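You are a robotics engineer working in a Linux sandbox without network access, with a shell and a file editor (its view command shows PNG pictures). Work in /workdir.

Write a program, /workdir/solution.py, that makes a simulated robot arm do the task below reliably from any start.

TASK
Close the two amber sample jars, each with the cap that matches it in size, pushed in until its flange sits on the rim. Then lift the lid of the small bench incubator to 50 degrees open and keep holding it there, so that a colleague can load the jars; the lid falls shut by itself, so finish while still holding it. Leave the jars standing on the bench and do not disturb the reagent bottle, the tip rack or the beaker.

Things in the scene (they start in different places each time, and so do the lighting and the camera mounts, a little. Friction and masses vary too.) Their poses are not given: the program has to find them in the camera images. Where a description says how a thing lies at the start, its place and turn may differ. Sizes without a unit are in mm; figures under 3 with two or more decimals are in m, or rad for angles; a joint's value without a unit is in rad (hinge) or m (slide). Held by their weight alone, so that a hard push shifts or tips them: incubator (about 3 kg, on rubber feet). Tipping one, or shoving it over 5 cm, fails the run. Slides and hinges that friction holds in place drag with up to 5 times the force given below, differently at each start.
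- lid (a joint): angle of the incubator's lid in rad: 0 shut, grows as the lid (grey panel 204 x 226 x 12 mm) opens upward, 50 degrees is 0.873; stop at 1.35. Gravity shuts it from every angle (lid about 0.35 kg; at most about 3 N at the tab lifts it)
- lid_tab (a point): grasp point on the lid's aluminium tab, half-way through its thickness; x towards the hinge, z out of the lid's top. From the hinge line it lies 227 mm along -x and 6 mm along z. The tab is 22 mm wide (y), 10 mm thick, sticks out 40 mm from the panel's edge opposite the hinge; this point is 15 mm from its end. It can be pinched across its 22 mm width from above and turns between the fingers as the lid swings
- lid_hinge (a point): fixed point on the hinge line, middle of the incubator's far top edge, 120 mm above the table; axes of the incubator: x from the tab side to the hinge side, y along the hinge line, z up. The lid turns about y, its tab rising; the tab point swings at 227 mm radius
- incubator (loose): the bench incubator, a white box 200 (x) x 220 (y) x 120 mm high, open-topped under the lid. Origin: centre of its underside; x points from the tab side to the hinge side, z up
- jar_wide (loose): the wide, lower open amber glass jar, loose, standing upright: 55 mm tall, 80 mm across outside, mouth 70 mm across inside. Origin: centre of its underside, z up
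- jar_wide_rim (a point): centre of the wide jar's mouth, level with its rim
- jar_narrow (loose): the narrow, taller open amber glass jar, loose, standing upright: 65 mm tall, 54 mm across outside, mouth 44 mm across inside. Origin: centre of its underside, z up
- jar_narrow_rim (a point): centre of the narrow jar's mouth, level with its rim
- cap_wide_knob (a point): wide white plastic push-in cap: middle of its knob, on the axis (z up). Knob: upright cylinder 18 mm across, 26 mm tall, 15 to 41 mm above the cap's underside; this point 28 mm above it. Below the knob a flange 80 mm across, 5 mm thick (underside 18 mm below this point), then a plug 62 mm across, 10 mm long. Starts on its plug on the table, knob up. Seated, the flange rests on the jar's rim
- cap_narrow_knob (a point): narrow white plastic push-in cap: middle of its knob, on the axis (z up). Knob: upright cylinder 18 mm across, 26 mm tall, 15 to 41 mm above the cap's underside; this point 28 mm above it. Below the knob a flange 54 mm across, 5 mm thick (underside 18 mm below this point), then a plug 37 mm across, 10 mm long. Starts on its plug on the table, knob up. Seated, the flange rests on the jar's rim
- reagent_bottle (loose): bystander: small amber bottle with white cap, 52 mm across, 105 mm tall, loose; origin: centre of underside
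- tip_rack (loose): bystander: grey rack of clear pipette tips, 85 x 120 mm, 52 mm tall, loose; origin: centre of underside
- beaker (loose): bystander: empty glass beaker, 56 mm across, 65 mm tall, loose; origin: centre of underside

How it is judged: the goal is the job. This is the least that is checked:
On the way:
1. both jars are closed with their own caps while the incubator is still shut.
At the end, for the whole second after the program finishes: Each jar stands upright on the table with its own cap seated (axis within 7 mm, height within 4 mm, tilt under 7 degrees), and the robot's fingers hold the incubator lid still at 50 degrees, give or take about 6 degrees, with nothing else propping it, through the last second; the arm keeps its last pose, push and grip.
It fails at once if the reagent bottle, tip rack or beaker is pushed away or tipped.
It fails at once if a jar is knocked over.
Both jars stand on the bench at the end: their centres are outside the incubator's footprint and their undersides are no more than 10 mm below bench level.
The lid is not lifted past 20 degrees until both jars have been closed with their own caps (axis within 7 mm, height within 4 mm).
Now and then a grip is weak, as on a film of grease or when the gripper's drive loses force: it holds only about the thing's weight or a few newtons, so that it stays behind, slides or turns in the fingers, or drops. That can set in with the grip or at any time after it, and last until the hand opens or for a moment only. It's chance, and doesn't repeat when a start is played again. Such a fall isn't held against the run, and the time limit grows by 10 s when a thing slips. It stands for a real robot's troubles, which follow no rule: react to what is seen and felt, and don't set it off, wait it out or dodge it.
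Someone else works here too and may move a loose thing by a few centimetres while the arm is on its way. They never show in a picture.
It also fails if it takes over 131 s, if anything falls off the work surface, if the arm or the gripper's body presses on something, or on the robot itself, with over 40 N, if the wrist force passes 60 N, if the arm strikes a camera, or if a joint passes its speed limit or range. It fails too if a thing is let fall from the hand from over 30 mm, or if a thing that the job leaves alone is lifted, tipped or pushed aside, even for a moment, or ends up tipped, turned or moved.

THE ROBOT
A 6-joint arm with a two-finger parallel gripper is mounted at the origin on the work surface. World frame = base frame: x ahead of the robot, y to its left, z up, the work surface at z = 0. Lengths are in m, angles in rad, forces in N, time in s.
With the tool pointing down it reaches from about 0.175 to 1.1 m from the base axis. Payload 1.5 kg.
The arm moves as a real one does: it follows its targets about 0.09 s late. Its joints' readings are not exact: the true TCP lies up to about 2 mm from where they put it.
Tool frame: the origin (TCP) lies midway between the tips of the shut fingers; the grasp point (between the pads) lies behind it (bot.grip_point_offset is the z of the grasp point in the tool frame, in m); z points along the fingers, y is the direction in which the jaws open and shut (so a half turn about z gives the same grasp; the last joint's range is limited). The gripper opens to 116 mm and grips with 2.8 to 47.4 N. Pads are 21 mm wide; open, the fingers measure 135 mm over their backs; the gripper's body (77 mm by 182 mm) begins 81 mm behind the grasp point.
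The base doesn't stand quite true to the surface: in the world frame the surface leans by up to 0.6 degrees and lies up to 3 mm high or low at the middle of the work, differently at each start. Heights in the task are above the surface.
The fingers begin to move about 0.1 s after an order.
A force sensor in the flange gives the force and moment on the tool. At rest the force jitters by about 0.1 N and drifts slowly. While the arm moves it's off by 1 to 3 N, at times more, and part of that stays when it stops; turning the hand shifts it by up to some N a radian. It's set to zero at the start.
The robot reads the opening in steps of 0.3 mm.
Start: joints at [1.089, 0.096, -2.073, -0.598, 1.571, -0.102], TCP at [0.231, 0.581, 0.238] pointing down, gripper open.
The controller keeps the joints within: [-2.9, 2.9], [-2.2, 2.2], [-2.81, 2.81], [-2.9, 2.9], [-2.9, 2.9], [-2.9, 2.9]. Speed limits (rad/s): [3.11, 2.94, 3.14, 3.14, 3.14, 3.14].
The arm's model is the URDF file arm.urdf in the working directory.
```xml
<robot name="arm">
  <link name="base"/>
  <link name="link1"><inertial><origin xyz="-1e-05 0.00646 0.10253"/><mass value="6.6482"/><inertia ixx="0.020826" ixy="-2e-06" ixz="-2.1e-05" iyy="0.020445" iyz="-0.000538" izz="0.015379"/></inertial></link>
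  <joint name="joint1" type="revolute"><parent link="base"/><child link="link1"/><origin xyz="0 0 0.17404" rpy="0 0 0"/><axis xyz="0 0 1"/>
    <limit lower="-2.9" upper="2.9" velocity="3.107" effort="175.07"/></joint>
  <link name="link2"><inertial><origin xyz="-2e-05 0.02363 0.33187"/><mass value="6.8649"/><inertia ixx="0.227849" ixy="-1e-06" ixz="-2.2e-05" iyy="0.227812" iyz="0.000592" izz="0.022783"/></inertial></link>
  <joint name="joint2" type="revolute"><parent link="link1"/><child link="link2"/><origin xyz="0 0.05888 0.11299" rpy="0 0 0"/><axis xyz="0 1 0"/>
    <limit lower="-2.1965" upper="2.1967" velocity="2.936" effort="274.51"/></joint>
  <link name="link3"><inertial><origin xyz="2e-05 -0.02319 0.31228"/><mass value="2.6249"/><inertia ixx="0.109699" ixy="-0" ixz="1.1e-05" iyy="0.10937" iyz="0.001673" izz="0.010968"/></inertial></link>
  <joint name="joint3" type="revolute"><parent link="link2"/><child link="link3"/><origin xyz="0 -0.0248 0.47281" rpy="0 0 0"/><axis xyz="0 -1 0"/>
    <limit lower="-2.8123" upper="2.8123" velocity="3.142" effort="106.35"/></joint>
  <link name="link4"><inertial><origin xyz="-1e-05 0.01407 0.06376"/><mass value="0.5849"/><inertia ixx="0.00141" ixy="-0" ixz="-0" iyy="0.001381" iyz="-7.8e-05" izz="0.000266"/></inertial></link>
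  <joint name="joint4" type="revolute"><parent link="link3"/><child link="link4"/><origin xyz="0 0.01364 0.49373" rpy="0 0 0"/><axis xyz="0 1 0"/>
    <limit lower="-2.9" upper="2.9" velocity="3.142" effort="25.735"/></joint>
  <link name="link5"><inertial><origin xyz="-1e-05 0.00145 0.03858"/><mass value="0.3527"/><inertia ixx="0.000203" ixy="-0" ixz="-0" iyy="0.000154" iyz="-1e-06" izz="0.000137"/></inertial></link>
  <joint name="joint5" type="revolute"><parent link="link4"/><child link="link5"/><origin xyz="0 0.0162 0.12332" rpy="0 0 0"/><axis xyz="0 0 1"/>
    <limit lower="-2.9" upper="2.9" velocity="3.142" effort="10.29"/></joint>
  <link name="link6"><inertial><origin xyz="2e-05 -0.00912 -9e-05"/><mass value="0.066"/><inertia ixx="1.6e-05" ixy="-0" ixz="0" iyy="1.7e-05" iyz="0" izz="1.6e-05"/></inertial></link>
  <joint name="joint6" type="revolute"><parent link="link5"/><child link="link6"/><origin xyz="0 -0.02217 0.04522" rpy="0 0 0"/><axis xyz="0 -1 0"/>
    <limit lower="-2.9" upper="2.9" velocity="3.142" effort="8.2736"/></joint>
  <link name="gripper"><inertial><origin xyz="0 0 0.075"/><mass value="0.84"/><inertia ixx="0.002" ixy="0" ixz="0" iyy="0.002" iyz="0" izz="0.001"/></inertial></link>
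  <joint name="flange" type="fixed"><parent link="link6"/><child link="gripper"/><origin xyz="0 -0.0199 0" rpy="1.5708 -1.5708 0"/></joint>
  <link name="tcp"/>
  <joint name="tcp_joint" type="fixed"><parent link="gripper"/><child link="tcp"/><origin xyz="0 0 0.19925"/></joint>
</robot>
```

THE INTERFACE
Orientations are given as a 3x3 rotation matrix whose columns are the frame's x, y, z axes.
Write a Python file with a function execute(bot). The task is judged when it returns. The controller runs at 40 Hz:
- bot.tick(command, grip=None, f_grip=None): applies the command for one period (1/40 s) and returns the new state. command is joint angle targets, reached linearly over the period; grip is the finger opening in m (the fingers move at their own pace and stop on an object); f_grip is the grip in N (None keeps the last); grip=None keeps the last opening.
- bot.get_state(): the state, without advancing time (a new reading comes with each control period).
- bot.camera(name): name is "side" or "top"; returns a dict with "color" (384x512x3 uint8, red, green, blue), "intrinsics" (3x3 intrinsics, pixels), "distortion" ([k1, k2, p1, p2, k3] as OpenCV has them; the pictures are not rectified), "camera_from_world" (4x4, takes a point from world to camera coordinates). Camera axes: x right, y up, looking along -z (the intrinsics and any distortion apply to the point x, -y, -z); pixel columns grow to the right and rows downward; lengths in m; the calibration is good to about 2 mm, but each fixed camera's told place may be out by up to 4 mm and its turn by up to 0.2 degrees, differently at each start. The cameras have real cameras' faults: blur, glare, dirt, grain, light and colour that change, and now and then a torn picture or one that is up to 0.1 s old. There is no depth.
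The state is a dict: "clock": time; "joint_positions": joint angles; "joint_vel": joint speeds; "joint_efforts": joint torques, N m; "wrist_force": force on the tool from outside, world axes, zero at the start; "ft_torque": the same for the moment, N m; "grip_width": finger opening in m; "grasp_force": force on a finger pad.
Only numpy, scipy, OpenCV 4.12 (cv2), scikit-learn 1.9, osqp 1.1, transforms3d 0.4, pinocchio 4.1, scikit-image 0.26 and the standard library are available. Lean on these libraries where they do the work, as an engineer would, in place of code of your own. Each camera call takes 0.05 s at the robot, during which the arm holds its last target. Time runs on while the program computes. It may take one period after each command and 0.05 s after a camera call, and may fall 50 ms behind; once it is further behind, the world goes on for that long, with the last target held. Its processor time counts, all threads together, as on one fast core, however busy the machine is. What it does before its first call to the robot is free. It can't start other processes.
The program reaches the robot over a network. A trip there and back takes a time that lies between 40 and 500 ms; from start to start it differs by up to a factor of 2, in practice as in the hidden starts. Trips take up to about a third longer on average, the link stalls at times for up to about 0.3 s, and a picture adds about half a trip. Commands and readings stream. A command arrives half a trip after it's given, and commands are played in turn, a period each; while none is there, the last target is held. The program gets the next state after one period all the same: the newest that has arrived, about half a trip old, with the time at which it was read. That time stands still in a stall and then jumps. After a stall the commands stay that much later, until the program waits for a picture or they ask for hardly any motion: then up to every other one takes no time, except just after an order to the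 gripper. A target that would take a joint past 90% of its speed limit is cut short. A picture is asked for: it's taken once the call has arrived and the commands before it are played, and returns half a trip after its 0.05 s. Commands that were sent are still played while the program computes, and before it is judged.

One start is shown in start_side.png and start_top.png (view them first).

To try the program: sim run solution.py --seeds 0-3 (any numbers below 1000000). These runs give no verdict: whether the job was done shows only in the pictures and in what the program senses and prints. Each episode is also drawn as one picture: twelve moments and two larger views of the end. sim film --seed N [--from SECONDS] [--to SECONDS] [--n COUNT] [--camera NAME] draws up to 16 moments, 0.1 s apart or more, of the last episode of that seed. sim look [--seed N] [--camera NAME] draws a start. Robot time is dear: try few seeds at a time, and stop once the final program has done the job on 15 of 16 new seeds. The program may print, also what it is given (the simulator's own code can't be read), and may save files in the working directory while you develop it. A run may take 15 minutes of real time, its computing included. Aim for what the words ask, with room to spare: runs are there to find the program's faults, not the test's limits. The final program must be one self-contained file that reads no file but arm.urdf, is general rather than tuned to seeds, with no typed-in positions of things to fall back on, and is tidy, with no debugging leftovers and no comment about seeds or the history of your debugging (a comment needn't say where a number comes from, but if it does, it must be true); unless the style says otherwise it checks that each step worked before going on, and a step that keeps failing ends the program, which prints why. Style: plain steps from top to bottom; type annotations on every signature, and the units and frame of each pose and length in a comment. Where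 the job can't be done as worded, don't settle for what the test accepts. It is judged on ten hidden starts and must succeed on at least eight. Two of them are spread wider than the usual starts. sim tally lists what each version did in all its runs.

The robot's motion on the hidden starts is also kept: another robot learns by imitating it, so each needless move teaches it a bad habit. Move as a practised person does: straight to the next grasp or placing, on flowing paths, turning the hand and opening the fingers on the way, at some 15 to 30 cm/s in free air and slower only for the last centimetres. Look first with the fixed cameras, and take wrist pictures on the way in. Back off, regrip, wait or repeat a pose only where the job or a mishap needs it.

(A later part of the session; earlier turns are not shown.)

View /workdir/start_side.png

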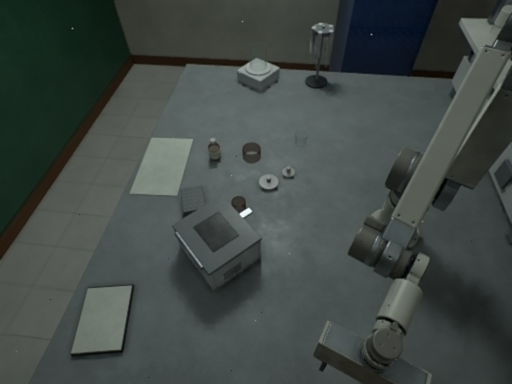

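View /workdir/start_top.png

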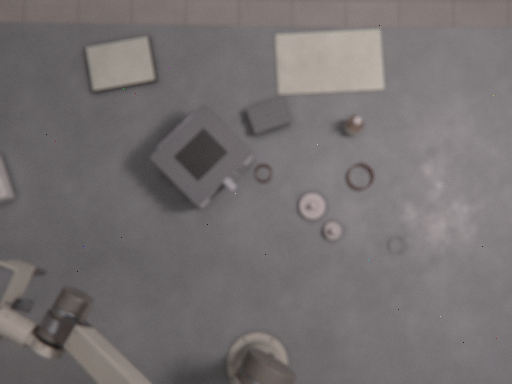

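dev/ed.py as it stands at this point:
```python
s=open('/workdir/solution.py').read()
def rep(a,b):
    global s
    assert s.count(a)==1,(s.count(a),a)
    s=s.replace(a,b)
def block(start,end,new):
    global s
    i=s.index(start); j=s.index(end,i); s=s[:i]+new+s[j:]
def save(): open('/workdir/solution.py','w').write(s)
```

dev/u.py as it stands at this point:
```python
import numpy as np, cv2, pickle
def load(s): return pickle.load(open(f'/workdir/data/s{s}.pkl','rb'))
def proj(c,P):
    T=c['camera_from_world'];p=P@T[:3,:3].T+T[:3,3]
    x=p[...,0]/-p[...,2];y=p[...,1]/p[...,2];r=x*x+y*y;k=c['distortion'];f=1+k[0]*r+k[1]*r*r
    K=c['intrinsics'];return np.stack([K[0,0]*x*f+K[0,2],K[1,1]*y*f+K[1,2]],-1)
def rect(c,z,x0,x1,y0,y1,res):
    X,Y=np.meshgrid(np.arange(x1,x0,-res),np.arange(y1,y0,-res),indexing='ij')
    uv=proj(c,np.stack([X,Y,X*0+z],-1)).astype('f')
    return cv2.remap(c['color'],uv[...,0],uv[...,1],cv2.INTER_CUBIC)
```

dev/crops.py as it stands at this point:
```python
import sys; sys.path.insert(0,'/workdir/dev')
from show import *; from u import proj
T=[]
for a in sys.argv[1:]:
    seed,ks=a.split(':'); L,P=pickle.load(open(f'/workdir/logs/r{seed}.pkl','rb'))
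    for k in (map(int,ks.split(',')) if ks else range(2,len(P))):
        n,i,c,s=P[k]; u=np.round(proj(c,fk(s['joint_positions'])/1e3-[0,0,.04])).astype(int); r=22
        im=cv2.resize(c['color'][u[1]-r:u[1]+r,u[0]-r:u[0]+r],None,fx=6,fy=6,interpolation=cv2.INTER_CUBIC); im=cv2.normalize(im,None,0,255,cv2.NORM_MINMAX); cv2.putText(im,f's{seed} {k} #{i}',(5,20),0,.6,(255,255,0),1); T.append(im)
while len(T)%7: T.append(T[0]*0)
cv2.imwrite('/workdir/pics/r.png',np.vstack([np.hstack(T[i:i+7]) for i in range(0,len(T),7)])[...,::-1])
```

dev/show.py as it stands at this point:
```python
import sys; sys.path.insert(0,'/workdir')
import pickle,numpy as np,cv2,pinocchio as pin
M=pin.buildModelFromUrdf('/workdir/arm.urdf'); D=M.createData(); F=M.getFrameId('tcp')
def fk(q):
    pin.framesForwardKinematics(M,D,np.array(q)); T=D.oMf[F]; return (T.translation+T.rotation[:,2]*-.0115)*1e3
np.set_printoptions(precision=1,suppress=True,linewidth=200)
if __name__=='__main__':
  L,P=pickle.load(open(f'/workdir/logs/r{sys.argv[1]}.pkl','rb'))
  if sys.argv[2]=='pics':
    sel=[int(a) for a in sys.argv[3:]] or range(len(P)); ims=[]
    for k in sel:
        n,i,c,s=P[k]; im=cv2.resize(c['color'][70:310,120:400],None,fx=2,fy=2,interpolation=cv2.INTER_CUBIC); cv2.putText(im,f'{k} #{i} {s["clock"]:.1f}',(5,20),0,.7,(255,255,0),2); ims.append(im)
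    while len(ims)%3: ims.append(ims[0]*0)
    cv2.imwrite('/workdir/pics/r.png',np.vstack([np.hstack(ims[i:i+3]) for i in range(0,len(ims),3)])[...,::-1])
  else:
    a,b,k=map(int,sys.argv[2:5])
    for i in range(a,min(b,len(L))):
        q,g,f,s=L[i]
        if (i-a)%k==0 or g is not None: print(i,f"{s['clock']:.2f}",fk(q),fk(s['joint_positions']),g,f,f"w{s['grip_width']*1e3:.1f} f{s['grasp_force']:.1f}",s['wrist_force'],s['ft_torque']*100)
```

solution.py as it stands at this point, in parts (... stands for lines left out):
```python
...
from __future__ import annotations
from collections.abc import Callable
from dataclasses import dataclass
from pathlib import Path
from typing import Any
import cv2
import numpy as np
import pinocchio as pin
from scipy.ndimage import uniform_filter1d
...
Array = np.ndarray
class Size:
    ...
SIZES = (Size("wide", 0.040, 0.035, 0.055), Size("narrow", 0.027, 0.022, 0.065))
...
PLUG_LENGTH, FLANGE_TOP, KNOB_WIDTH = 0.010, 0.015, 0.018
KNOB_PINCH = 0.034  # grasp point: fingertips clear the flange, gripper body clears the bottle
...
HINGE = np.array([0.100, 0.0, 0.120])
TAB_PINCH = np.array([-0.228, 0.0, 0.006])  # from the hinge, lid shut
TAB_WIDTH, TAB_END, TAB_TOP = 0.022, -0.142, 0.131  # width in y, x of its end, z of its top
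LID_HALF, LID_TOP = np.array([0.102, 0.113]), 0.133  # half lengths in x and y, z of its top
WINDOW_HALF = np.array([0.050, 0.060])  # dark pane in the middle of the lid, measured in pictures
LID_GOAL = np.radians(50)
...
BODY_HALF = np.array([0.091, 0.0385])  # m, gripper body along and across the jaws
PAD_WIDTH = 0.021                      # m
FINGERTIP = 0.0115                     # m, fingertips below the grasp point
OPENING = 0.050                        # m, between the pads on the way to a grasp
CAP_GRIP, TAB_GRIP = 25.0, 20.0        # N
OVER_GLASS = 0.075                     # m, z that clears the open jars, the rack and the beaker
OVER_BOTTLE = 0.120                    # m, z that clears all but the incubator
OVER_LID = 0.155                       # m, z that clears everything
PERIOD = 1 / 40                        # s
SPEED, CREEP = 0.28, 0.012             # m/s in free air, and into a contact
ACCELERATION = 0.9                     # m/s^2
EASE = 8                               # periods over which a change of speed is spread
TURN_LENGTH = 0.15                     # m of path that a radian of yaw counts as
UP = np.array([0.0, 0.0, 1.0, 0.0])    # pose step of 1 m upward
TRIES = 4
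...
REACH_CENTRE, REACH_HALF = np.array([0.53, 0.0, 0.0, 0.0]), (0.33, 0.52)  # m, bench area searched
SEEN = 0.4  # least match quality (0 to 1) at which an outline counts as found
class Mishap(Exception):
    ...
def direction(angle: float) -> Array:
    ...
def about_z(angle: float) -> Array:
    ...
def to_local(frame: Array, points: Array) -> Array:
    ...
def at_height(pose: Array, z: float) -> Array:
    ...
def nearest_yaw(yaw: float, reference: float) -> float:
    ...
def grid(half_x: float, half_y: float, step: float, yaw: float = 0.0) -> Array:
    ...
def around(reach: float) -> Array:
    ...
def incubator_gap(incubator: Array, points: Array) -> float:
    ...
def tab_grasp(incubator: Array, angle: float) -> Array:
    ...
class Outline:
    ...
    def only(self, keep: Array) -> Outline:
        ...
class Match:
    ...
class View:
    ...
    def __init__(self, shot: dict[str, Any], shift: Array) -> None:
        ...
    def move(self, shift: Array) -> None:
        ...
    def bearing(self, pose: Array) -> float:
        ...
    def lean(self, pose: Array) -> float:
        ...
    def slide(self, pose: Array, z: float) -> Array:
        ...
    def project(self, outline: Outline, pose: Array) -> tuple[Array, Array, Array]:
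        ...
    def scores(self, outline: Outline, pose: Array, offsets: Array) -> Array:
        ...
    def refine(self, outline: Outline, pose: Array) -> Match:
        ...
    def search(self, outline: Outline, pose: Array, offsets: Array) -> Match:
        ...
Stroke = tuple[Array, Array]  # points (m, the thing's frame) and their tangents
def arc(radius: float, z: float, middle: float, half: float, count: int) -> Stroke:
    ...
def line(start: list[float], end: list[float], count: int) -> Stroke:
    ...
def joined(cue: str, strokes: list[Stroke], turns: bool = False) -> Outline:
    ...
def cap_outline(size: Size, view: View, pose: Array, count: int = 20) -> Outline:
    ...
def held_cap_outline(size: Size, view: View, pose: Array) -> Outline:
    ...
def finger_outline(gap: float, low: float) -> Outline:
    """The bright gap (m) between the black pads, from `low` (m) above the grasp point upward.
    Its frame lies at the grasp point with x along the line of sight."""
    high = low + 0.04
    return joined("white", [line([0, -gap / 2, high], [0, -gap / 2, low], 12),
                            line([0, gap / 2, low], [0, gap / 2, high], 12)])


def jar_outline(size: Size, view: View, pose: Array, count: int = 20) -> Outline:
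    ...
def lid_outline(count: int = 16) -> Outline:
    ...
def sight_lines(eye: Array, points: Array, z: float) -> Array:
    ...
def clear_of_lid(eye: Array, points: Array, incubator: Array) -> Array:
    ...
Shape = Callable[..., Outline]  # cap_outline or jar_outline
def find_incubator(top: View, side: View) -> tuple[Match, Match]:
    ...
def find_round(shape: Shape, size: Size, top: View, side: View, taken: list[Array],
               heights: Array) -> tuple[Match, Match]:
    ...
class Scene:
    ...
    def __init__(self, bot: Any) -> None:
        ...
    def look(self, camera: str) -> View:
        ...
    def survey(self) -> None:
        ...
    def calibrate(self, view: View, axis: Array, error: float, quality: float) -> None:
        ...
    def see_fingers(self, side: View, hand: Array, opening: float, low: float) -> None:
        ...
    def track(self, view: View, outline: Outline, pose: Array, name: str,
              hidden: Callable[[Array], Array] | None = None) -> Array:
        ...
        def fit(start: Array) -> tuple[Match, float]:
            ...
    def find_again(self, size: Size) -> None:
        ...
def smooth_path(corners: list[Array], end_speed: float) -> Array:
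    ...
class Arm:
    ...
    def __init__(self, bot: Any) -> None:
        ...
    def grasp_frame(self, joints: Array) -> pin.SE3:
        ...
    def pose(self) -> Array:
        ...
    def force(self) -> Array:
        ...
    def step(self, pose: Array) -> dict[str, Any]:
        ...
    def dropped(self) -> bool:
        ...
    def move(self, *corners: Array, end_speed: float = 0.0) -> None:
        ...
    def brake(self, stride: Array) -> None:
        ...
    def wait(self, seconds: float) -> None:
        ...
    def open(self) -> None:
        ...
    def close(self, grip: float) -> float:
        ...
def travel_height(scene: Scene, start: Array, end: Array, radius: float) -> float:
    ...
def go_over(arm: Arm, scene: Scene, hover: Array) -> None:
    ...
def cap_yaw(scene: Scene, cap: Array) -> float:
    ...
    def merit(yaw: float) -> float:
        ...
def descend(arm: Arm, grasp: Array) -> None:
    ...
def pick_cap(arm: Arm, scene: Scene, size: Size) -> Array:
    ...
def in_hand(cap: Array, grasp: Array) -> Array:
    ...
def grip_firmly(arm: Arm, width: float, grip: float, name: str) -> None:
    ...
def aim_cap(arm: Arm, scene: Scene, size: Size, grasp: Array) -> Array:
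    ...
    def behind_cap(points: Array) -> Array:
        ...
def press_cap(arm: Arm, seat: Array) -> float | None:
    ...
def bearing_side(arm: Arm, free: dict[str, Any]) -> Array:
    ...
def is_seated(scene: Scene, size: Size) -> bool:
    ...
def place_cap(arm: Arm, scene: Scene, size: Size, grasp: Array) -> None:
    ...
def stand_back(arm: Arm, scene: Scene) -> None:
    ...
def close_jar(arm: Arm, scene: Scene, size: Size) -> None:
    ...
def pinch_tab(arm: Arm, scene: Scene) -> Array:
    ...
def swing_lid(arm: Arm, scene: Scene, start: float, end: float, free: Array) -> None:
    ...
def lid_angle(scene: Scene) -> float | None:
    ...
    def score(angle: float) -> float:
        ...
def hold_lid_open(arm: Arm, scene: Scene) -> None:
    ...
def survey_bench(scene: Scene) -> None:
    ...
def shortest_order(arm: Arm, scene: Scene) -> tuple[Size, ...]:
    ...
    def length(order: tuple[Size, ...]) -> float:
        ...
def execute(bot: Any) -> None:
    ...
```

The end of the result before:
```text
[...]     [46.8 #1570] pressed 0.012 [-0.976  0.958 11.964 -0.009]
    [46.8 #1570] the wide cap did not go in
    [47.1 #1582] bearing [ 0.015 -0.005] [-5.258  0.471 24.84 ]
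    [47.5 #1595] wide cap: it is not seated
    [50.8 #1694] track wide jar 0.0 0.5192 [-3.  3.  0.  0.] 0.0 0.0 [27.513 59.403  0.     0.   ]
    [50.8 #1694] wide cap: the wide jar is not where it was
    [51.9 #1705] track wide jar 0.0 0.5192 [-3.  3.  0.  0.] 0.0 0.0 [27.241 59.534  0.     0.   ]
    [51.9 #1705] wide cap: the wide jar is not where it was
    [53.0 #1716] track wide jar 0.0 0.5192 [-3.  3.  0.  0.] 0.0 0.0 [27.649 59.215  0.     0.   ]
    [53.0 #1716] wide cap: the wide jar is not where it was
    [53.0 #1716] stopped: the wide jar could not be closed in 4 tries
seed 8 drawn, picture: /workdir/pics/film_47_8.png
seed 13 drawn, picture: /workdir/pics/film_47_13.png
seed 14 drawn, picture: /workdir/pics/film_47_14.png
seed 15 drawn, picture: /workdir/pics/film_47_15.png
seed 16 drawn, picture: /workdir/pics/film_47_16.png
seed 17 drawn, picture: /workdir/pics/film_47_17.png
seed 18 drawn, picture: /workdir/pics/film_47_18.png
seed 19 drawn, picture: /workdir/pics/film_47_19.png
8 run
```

```bash
cd /workdir/dev; python - <<'E'
from ed import *
rep('''[line([0, -gap / 2, high], [0, -gap / 2, low], 12),
                            line([0, gap / 2, low], [0, gap / 2, high], 12)]''','''[line([0, gap / 2, high], [0, gap / 2, low], 12),
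                            line([0, -gap / 2, low], [0, -gap / 2, high], 12)]''')
save()
E
cd ..; cat > dev/at.py <<'E'
import sys; sys.path.insert(0,'/workdir/dev')
from show import *; from u import proj
T=[]
for a in sys.argv[1:]:
    seed,ks,xy=a.split(':'); L,P=pickle.load(open(f'/workdir/logs/r{seed}.pkl','rb')); p=np.array([*map(float,xy.split(',')),.05])
    for k in map(int,ks.split(',')):
        if k>=len(P): T.append(T[0]*0); continue
        n,i,c,s=P[k]; u=np.round(proj(c,p)).astype(int); r=26
        im=cv2.resize(c['color'][u[1]-r:u[1]+r,u[0]-r:u[0]+r],None,fx=5,fy=5,interpolation=cv2.INTER_CUBIC); im=cv2.normalize(im,None,0,255,cv2.NORM_MINMAX); cv2.putText(im,f's{seed} {k} #{i}',(5,20),0,.6,(255,255,0),1); T.append(im)
while len(T)%7: T.append(T[0]*0)
cv2.imwrite('/workdir/pics/r.png',np.vstack([np.hstack(T[i:i+7]) for i in range(0,len(T),7)])[...,::-1])
E
python dev/at.py 8:9,10,11,12,13,15,16:.48,-.356 15:6,7,8,9,10,11,13:.6,-.028 18:1,5,6,7,8,9,10:.65,-.28 19:6,7,8,9,10,12,13:.53,-.355 19:1,14,15,16,17,18,19:.6,0 14:1,3,4,5,6,7,8:.6,-.24; python dev/show.py 15 671 725 3;python dev/show.py 8 975 1010 3; python dev/show.py 16 0 10 5
```

View /workdir/pics/r.png

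```text
671 20.50 [602.5 -25.7 123. ] [599.1 -26.3 119.3] None None w49.9 f0.0 [-1.3 -0.3  0.6] [ 1.2 -0.8  2.5]
674 20.57 [602.5 -25.7 122. ] [599.9 -26.  119.9] None None w49.9 f0.0 [-1.6 -0.4  0.3] [ 2.5 -2.   3.9]
677 20.65 [602.5 -25.7 118.5] [600.8 -25.7 120.6] None None w49.9 f0.0 [-1.6 -0.6  0.6] [ 0.8 -2.2  4.7]
680 20.72 [602.5 -25.7 110.8] [601.3 -25.6 120.9] None None w49.9 f0.0 [-1.8 -0.3  0.7] [ 1.6 -2.1  3.2]
683 20.80 [602.5 -25.8 100.9] [601.7 -25.6 121.4] None None w49.9 f0.0 [-1.3 -0.4  0.4] [ 2.6 -0.7  3.1]
686 20.87 [602.5 -25.8  92.1] [602.3 -25.7 121.9] None None w49.9 f0.0 [-2.  -0.   0.4] [ 2.5 -3.   4.1]
689 20.95 [602.5 -25.9  87.3] [604.4 -25.9 122.3] None None w49.9 f0.0 [-2.1 -0.1  1.4] [ 2.6 -1.2  4.3]
692 21.02 [602.5 -25.9  85.7] [606.2 -26.2 118.2] None None w49.9 f0.0 [-1.4  0.5  1.8] [ 0.2 -2.4  2.8]
695 21.09 [602.5 -25.9  85.5] [607.4 -26.4 108.5] 0.0 25.0 w49.9 f0.0 [-1.2 -0.3  0.4] [ 1.5 -0.2  2.3]
698 21.18 [602.5 -25.9  85.5] [607.5 -26.5  96.6] None None w49.9 f22.1 [-12.4   1.3  39.2] [-18.6 307.8 -13.6]
701 21.25 [602.5 -25.9  85.5] [612.  -27.5  95. ] 0.05 25.0 w50.2 f27.9 [-8.2  1.4 57.4] [-22.6 274.5  -7.8]
704 21.32 [602.5 -25.9  85.5] [612.9 -27.6  94.9] None None w50.2 f26.5 [-8.2  2.5 55. ] [  7.7 259.1 -11. ]
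707 21.40 [602.5 -25.9  85.5] [612.7 -27.7  94.8] None None w49.9 f22.6 [-8.4 -0.5 46.5] [-44.6 239.5  -0.9]
710 21.47 [602.5 -25.9  85.5] [612.7 -27.8  94.7] None None w44.7 f20.2 [-6.9 -2.1 41.6] [-77.  193.5   1.7]
713 21.54 [602.5 -25.9  86.1] [612.6 -27.7  94.6] None None w35.7 f18.5 [-6.2 -1.8 38.4] [-67.2 160.5   0.9]
716 21.62 [602.5 -25.9  88.7] [612.6 -27.6  94.5] None None w41.3 f12.2 [-0.9  0.9 28.5] [-6.6 36.3  2. ]
719 21.69 [602.5 -25.9  95.3] [612.1 -27.5  93.7] None None w47.7 f5.0 [-0.2  0.  13.5] [ -2.4 -21.1   2.8]
722 21.77 [602.5 -25.9 106.9] [611.8 -27.5  92.9] None None w49.6 f6.3 [ 1.   0.4 16.7] [ -6.4 -41.8   1.4]
975 29.57 [ 477.2 -356.4   96.3] [ 478.  -358.5  131.7] None None w49.9 f0.0 [ 1.8 -0.3  0.6] [1.9 1.7 3.4]
978 29.64 [ 477.2 -356.4   94.7] [ 479.8 -359.8  126.7] None None w49.9 f0.0 [ 1.9 -1.   0.8] [-0.4  1.1  4. ]
981 29.71 [ 477.2 -356.4   94.5] [ 480.8 -360.4  118.1] 0.0 25.0 w49.9 f0.0 [ 1.9 -0.1  0.6] [-0.7  1.1  3. ]
984 29.79 [ 477.2 -356.4   94.5] [ 481.2 -360.1  106.3] None None w49.9 f5.3 [5.  0.8 9.4] [ 23.1 -90.1   3. ]
987 29.87 [ 477.2 -356.4   94.5] [ 480.3 -359.2   98.9] None None w49.9 f0.0 [ 2.1 -1.6  0. ] [-0.9  0.3  1.8]
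990 29.93 [ 477.2 -356.4   94.5] [ 478.4 -357.4   94.9] None None w49.9 f0.0 [ 1.6 -0.5 -0.8] [1.  4.3 2.8]
993 30.02 [ 477.2 -356.4   94.5] [ 477.5 -356.6   93.8] None None w49.9 f0.1 [ 1.8 -1.   0.2] [-0.3  6.2  4.1]
996 30.09 [ 477.2 -356.4   94.5] [ 477.4 -356.5   93.7] None None w44.7 f25.1 [ 1.7 -0.7  0.5] [0.7 5.9 3.1]
999 30.16 [ 477.2 -356.4   94.5] [ 477.4 -356.5   93.7] None None w44.0 f25.0 [ 1.9 -0.9  0.6] [-1.9  9.   3.6]
1000 30.18 [ 477.2 -356.4   94.5] [ 477.3 -356.4   93.6] 0.05 25.0 w44.0 f25.0 [ 1.8 -0.8  0.6] [-1.8  6.2  2. ]
1002 30.24 [ 477.2 -356.4   94.5] [ 477.3 -356.4   93.6] None None w44.0 f25.0 [ 2.  -1.2  0.7] [-4.   2.3  3.3]
1005 30.32 [ 477.2 -356.4   94.5] [ 477.3 -356.4   93.6] None None w44.0 f25.0 [ 1.9 -1.2  0.9] [-8.2  1.6  1.5]
1008 30.39 [ 477.2 -356.4   94.5] [ 477.2 -356.3   93.5] None None w44.0 f25.0 [ 2.2 -1.4  1.2] [-10.3  -2.9   4.2]
0 1.93 [231.  580.2 249.2] [230.9 580.3 249.2] 0.05 25.0 w116.1 f0.0 [ 0.   0.1 -0.2] [ 0.9 -0.1 -0.4]
5 2.06 [232.1 577.1 248.8] [230.9 580.3 249.2] None None w116.1 f0.0 [ 0.2  0.1 -0. ] [-0.6 -0.5  0.3]
```

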